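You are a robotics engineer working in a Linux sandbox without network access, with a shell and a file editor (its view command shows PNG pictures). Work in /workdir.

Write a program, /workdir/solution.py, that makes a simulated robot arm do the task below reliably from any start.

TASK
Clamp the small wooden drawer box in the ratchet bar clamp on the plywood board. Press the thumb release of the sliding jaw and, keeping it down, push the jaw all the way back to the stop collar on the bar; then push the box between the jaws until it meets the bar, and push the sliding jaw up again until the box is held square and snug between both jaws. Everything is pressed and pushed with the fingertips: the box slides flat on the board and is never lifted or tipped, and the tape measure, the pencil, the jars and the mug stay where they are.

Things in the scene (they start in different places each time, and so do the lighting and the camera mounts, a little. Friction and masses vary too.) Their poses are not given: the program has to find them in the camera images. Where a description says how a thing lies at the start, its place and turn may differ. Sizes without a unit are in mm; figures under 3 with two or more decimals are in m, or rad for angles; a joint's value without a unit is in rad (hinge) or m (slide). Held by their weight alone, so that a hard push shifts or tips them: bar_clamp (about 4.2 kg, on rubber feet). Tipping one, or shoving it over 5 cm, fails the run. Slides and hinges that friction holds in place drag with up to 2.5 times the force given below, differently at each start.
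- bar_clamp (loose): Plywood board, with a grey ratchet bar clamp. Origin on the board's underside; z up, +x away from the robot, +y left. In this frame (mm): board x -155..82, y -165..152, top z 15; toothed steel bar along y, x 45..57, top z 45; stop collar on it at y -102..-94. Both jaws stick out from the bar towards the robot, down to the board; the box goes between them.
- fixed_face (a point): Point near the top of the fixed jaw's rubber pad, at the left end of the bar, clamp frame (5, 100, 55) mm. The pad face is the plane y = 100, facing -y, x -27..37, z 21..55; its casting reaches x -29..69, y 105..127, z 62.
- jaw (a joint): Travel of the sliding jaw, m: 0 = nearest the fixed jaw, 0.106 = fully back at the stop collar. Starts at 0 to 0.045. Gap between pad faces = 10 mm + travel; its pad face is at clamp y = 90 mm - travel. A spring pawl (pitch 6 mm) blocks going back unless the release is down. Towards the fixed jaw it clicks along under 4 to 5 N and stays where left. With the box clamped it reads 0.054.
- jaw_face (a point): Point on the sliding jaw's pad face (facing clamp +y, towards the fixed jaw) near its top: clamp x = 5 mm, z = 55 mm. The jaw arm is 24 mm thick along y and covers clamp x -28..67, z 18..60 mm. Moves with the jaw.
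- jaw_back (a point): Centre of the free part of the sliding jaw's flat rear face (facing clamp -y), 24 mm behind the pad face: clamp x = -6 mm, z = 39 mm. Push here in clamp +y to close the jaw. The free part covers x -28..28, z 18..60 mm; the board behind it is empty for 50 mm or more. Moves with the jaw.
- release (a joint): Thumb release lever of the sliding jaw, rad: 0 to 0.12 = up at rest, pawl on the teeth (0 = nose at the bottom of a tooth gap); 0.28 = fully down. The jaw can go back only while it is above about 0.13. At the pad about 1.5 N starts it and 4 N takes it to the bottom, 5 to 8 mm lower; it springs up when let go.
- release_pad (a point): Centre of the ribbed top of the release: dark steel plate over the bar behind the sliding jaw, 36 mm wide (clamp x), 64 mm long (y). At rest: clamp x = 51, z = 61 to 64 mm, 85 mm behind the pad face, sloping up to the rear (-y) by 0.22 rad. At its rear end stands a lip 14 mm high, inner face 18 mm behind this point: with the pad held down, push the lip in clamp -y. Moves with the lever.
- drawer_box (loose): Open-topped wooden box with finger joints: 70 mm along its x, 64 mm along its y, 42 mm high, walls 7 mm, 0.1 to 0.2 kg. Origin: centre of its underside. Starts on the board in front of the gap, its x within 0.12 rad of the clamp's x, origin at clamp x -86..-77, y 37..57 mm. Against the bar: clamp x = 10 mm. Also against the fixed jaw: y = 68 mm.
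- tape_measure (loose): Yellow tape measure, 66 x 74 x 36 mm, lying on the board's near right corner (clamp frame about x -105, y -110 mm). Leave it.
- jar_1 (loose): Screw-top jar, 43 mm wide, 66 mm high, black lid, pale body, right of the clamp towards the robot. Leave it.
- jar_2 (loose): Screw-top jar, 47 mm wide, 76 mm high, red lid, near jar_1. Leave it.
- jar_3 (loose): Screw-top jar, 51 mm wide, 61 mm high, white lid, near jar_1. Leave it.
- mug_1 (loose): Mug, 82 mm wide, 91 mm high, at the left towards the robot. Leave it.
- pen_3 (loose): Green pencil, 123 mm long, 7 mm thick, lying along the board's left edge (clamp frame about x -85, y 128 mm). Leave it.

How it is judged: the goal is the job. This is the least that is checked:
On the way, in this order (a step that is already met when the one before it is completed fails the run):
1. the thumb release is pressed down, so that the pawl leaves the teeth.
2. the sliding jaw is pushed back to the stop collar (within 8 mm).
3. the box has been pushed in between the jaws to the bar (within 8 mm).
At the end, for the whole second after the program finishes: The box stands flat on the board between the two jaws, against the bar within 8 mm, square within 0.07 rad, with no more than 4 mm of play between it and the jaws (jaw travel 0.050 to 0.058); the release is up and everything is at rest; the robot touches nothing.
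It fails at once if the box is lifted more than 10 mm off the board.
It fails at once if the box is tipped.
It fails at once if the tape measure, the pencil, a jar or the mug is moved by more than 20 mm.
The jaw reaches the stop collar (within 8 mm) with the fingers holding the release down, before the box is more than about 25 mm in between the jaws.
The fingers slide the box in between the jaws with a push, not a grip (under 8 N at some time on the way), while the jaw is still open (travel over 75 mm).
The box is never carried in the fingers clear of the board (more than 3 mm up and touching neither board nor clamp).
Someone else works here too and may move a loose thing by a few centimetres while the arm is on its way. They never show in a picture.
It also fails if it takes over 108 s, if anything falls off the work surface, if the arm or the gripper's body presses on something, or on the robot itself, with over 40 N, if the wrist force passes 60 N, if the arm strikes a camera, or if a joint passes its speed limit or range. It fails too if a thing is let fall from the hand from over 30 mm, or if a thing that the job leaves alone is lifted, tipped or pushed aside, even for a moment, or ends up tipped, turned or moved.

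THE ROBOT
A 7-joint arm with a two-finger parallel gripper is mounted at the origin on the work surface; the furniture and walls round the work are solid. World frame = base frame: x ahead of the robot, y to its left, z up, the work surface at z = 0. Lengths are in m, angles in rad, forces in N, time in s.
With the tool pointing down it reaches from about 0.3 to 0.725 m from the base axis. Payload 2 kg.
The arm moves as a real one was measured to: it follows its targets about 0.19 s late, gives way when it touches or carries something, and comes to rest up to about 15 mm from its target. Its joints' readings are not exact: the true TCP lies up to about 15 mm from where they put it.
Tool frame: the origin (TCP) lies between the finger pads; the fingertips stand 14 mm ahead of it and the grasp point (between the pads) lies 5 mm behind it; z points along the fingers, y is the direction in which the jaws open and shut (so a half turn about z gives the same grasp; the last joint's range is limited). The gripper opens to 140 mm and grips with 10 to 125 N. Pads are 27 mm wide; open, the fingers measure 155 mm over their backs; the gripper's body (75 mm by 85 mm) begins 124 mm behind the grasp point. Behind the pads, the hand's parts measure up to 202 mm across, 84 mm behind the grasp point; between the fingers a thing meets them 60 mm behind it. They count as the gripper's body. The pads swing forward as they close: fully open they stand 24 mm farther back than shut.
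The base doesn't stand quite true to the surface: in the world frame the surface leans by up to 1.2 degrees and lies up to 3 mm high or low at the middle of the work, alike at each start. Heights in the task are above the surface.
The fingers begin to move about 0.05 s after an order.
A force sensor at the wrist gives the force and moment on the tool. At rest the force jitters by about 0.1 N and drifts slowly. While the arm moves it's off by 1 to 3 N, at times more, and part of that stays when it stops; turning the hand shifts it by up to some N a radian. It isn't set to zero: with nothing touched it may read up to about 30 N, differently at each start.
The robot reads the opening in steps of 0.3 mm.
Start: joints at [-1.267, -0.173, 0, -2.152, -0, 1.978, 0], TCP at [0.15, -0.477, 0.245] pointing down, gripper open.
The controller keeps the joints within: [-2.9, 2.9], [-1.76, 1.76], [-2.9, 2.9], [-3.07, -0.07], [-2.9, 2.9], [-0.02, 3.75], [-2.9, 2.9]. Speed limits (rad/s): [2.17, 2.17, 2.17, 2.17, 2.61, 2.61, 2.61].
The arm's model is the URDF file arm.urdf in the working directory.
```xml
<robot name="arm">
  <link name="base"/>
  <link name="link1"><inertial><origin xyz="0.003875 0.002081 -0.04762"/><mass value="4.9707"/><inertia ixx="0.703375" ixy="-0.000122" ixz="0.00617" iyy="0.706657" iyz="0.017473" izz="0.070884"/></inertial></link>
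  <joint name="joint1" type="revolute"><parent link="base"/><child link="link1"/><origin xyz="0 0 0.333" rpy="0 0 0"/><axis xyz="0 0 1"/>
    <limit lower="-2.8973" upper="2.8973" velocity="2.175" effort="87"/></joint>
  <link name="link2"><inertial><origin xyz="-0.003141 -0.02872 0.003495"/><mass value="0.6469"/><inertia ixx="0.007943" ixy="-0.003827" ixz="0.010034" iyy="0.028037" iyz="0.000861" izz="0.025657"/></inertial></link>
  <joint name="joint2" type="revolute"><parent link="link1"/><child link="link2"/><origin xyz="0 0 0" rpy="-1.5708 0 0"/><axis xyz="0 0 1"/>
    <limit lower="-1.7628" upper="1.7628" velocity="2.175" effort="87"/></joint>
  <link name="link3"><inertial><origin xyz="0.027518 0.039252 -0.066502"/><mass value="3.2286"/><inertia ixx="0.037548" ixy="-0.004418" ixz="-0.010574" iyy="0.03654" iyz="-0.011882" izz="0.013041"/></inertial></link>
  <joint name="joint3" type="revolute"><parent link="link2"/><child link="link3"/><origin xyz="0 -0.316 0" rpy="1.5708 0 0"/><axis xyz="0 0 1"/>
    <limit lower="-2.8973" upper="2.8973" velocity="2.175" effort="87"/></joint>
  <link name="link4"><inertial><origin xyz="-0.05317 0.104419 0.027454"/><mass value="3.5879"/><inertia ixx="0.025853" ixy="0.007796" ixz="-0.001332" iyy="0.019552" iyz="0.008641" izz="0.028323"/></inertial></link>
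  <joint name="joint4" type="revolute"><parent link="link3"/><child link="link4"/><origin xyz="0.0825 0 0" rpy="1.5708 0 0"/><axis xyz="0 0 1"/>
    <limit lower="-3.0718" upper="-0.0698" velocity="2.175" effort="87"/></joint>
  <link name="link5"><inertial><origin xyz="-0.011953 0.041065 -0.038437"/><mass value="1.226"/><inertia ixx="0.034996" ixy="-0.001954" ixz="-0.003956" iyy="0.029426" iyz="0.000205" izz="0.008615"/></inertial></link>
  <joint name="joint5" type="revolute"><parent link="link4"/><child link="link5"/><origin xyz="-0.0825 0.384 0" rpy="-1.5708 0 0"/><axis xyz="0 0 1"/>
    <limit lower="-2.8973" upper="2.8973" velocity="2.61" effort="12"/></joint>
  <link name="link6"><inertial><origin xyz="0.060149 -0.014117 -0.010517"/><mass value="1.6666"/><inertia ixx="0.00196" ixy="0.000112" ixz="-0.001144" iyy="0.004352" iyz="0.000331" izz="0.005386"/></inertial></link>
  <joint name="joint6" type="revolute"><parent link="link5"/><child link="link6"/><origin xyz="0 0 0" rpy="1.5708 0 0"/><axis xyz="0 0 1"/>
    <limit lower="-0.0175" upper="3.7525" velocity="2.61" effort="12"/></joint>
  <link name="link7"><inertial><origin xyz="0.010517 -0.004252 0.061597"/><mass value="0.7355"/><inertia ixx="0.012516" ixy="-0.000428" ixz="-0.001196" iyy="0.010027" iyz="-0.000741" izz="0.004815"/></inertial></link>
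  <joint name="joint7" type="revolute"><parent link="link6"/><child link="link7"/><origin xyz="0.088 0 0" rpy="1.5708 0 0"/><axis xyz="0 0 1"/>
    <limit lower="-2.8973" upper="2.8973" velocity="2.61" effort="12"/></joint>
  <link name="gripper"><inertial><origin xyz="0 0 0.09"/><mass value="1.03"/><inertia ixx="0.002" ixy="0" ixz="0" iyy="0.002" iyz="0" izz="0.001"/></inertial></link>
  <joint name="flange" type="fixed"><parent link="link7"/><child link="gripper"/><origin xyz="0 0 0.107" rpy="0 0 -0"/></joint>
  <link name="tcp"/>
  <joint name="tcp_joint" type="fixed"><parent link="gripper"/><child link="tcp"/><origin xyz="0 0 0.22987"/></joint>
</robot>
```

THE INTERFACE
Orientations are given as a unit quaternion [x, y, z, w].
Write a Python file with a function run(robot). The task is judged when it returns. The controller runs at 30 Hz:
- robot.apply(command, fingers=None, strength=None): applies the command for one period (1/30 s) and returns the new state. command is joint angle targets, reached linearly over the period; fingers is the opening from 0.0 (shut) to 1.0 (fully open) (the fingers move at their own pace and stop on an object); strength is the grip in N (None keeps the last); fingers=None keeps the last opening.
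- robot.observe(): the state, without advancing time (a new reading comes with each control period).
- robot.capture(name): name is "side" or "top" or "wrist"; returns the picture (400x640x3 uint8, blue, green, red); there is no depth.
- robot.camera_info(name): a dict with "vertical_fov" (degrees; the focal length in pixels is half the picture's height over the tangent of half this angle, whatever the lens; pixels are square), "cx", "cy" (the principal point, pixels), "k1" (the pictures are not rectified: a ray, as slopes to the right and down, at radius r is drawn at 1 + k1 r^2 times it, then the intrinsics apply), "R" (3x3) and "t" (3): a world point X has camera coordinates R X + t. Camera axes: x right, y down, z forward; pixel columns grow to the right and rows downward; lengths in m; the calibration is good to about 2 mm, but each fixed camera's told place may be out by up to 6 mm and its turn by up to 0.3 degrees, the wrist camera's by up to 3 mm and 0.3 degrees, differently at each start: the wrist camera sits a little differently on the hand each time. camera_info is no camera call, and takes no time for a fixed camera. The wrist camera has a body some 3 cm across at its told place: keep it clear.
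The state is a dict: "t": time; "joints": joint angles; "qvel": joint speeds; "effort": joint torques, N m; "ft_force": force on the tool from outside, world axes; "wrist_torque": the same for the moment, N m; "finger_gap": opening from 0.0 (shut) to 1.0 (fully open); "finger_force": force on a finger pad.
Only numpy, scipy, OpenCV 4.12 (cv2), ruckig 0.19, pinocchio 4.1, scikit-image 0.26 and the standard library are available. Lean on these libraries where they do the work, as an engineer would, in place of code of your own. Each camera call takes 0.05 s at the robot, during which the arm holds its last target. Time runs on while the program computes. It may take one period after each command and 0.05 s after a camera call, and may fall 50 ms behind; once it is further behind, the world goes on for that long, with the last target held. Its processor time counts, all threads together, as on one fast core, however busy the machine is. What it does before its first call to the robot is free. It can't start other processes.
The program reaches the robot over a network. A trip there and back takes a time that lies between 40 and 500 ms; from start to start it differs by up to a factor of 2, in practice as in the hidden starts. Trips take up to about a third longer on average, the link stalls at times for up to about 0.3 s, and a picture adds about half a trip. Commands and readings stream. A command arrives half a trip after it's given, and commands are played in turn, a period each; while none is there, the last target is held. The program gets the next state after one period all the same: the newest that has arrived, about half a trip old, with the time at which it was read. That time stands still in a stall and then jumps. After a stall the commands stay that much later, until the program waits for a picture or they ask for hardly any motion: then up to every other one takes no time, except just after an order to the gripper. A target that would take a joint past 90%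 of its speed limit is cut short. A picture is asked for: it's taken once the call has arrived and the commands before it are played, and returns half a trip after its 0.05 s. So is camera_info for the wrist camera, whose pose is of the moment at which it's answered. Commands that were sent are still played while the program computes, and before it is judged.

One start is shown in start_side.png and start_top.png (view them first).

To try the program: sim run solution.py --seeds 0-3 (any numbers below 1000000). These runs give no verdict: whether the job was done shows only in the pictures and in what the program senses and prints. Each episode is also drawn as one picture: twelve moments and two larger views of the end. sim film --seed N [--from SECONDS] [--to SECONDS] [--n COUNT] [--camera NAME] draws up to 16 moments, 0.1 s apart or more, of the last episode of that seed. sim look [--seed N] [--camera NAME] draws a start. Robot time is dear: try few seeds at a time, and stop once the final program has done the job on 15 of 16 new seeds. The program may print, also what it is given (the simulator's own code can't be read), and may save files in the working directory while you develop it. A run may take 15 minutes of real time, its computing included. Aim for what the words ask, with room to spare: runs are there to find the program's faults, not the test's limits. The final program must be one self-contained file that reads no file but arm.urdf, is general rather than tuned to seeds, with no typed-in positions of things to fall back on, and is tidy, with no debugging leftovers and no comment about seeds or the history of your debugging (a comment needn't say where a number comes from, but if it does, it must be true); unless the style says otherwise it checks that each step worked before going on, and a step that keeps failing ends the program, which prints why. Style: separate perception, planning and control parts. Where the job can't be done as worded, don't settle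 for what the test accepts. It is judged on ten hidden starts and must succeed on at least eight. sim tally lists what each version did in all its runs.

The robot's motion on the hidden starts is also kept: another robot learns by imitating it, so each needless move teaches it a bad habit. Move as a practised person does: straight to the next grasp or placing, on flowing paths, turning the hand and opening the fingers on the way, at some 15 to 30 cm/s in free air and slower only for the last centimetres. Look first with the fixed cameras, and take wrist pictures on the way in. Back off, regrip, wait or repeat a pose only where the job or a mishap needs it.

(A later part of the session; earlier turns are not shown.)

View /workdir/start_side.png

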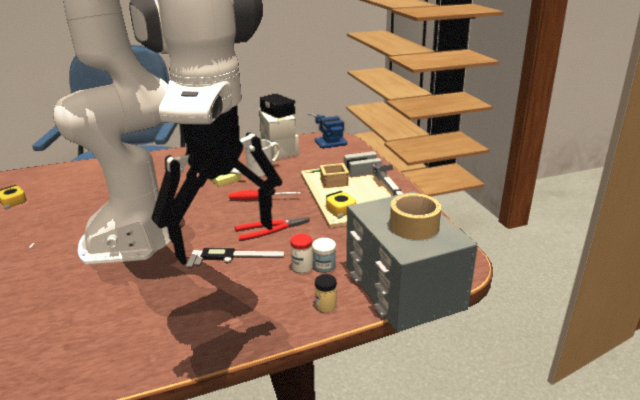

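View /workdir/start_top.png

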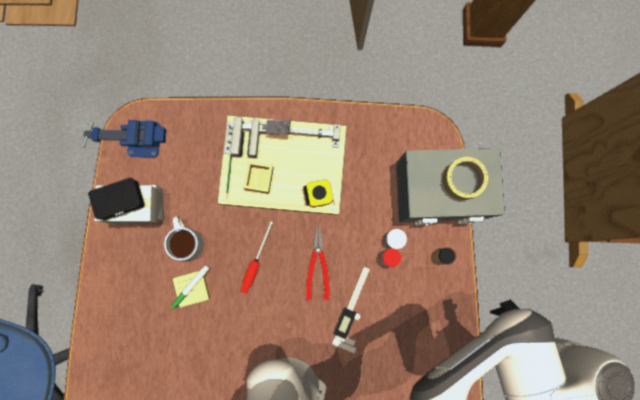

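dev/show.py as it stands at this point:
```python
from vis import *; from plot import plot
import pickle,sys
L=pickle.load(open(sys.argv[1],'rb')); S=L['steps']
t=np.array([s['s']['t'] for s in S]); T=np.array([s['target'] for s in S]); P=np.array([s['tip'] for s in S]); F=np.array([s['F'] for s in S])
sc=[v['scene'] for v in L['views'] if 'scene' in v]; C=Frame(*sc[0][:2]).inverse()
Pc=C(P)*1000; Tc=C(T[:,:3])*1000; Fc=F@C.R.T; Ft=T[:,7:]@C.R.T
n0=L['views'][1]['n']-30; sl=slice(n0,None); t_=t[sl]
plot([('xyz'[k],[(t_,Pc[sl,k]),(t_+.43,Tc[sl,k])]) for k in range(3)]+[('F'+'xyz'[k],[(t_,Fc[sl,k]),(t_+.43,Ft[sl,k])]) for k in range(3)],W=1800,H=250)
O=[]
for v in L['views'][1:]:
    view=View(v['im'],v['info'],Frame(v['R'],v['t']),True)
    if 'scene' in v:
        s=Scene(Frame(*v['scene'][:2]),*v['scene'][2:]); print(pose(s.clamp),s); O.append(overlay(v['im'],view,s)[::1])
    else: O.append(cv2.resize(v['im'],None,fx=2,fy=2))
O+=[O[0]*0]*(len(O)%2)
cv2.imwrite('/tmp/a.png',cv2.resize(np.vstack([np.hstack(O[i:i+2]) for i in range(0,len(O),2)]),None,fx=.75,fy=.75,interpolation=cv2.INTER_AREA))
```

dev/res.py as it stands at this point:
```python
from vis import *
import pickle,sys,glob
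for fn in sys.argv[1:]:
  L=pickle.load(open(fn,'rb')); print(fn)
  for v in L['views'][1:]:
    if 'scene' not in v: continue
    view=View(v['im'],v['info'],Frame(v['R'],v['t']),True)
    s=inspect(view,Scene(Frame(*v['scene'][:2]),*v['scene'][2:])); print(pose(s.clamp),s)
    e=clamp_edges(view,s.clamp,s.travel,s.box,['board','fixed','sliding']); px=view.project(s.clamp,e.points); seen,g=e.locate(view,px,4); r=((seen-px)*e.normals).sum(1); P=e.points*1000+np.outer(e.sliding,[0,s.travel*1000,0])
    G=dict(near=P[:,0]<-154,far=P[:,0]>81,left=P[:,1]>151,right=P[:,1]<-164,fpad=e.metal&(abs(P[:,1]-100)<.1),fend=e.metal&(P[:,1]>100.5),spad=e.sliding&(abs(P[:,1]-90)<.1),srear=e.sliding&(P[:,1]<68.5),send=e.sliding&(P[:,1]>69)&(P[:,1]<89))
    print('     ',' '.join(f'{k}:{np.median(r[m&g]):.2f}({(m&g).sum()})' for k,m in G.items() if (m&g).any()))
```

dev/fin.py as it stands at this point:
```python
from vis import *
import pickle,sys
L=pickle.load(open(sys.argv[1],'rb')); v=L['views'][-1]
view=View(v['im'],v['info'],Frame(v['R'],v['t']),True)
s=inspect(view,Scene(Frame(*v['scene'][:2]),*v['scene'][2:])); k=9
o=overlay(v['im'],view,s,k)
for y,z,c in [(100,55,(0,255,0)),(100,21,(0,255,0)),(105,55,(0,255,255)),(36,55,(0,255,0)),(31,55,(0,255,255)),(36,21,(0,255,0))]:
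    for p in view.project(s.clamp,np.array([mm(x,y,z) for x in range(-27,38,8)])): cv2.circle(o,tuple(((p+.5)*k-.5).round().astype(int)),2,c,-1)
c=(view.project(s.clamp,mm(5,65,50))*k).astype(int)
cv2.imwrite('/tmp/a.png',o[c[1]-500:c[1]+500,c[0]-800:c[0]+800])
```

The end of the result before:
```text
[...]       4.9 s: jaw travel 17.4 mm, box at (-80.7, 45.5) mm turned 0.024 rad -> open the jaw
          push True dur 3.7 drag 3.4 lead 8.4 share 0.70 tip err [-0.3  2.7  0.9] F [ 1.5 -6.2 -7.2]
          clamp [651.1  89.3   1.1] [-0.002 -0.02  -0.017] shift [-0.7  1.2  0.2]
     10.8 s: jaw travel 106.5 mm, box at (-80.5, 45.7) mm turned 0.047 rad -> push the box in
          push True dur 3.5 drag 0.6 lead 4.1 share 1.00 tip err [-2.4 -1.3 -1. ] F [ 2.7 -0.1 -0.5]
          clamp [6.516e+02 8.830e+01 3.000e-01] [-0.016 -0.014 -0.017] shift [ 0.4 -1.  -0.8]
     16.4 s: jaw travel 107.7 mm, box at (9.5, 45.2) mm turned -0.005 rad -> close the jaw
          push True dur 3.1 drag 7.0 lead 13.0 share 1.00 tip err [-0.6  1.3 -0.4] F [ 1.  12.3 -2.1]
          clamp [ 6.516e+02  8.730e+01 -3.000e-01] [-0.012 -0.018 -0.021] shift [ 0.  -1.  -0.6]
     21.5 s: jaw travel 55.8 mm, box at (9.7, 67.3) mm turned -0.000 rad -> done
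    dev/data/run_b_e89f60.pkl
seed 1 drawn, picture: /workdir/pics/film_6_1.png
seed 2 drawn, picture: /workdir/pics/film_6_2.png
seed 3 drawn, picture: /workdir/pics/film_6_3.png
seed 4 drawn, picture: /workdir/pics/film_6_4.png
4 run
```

```bash
cd /workdir; python3 dev/show.py dev/data/run_b_e89f60.pkl; python3 dev/res.py dev/data/run_b_*; python3 dev/fin.py dev/data/run_b_e89f60.pkl
```

View /tmp/p.png

View /tmp/a.png

```text
(array([651.8,  88.1,   0.9]), array([-0.0064, -0.0187, -0.0191])) jaw travel 17.4 mm, box at (-80.7, 45.5) mm turned 0.024 rad
(array([651.1,  89.3,   1.1]), array([-0.0022, -0.0205, -0.0172])) jaw travel 106.5 mm, box at (-80.5, 45.7) mm turned 0.047 rad
(array([6.516e+02, 8.830e+01, 3.000e-01]), array([-0.0162, -0.0139, -0.0171])) jaw travel 107.7 mm, box at (9.5, 45.2) mm turned -0.005 rad
(array([ 6.516e+02,  8.730e+01, -3.000e-01]), array([-0.0121, -0.0178, -0.0212])) jaw travel 55.8 mm, box at (9.7, 67.3) mm turned -0.000 rad
dev/data/run_b_928355.pkl
(array([621.8,  50.8,   5.1]), array([-0.0113, -0.0217,  0.0134])) jaw travel 14.2 mm, box at (-85.6, 45.1) mm turned -0.093 rad
      near:-0.02(101) left:-0.00(41) right:-0.03(69) fpad:0.22(11) spad:0.03(27) srear:0.09(7) send:-0.13(3)
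(array([621.1,  52.6,   4.8]), array([-0.0059, -0.0211,  0.0147])) jaw travel 106.5 mm, box at (-85.8, 45.0) mm turned -0.074 rad
      near:-0.01(102) far:0.16(4) left:-0.02(41) right:0.01(64) fpad:0.02(11) spad:0.43(9) srear:0.22(21) send:0.05(3)
(array([620.8,  50.8,   3.1]), array([-0.006 , -0.0134,  0.0142])) jaw travel 106.4 mm, box at (10.2, 49.4) mm turned -0.002 rad
      near:0.01(103) far:0.13(22) left:-0.05(40) right:-0.02(66) fpad:1.07(3) spad:0.10(25) srear:0.21(16) send:0.35(3)
(array([621.2,  50.5,   3.6]), array([-0.0094, -0.0182,  0.0108])) jaw travel 54.5 mm, box at (9.9, 67.6) mm turned -0.003 rad
      near:0.04(95) far:0.40(9) left:-0.05(41) right:-0.01(66) srear:0.00(16) send:0.10(2)
dev/data/run_b_e89f60.pkl
(array([651.8,  88.1,   0.9]), array([-0.0059, -0.0188, -0.0191])) jaw travel 17.4 mm, box at (-80.7, 45.5) mm turned 0.024 rad
      near:-0.05(104) left:0.05(41) right:-0.02(68) fpad:0.20(16) spad:0.21(24) srear:0.63(14) send:0.06(3)
(array([651.1,  89.3,   1.1]), array([-0.0022, -0.0204, -0.0172])) jaw travel 106.5 mm, box at (-80.6, 45.7) mm turned 0.047 rad
      near:-0.02(102) far:-0.08(2) left:0.04(41) right:0.01(61) fpad:0.03(15) spad:0.27(8) srear:0.16(22) send:0.25(3)
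(array([6.516e+02, 8.820e+01, 2.000e-01]), array([-0.0159, -0.0138, -0.0171])) jaw travel 107.6 mm, box at (9.5, 45.3) mm turned -0.005 rad
      near:0.05(104) far:0.29(21) left:-0.04(40) right:-0.10(65) fpad:0.38(12) spad:0.28(21) srear:0.24(16) send:-0.65(3)
(array([ 6.516e+02,  8.710e+01, -4.000e-01]), array([-0.0089, -0.0165, -0.0218])) jaw travel 55.5 mm, box at (9.5, 67.8) mm turned 0.000 rad
      near:0.01(104) far:0.51(7) left:-0.02(41) right:-0.02(65) srear:-0.18(16) send:-0.09(3)
dev/data/run_b_edba3e.pkl
(array([606.3,  64.7,   4.4]), array([-0.004 , -0.0205,  0.1465])) jaw travel 7.5 mm, box at (-83.6, 45.1) mm turned -0.017 rad
      near:-0.03(104) far:0.57(1) left:0.10(41) right:0.00(66) fpad:0.24(17) spad:0.23(27) srear:0.45(16) send:0.23(3)
(array([605.6,  66.3,   4.1]), array([-0.0043, -0.022 ,  0.1487])) jaw travel 106.4 mm, box at (-83.7, 45.0) mm turned -0.017 rad
      near:-0.01(102) far:0.30(4) left:-0.01(41) right:-0.05(63) fpad:-0.01(17) spad:0.45(9) srear:0.23(23) send:0.04(3)
(array([605.4,  64.7,   1.9]), array([-0.0085, -0.0112,  0.1474])) jaw travel 106.5 mm, box at (10.0, 47.1) mm turned 0.002 rad
      near:0.05(101) far:0.21(29) left:-0.09(40) right:-0.15(65) fpad:0.31(11) spad:0.08(18) srear:0.09(16) send:-0.23(3)
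(array([605.3,  65.4,   2.6]), array([-0.0049, -0.0181,  0.1472])) jaw travel 54.3 mm, box at (9.9, 67.9) mm turned -0.003 rad
      near:0.06(101) far:0.61(13) left:-0.07(41) right:-0.06(66) srear:-0.01(16) send:0.19(3)
dev/data/run_b_feebe8.pkl
(array([590.4,   4.8,   3. ]), array([-0.0102, -0.0137, -0.1649])) jaw travel 40.3 mm, box at (-81.3, 50.3) mm turned -0.103 rad
      near:0.03(104) far:0.24(10) left:0.03(40) right:-0.02(70) fpad:0.18(17) spad:0.27(27) srear:0.86(16) send:0.01(3)
(array([589.9,   7.1,   2.4]), array([-0.0029, -0.0164, -0.1645])) jaw travel 107.0 mm, box at (-81.3, 50.2) mm turned -0.107 rad
      near:-0.01(104) far:0.12(4) left:-0.03(41) right:-0.01(65) fpad:0.04(17) spad:0.28(10) srear:0.14(18) send:-0.16(3)
(array([589.4,   5. ,   1.5]), array([-0.0008, -0.0093, -0.165 ])) jaw travel 106.5 mm, box at (10.1, 56.6) mm turned 0.001 rad
      near:0.03(102) far:0.20(23) left:-0.11(40) right:-0.07(68) fpad:1.14(2) spad:0.09(25) srear:0.23(16) send:-0.42(3)
(array([589.7,   5.8,   2. ]), array([ 0.003 , -0.0167, -0.1647])) jaw travel 54.3 mm, box at (9.8, 68.1) mm turned -0.004 rad
      near:0.03(101) far:0.74(10) left:-0.03(41) right:-0.05(69) srear:-0.03(16) send:0.23(3)
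```

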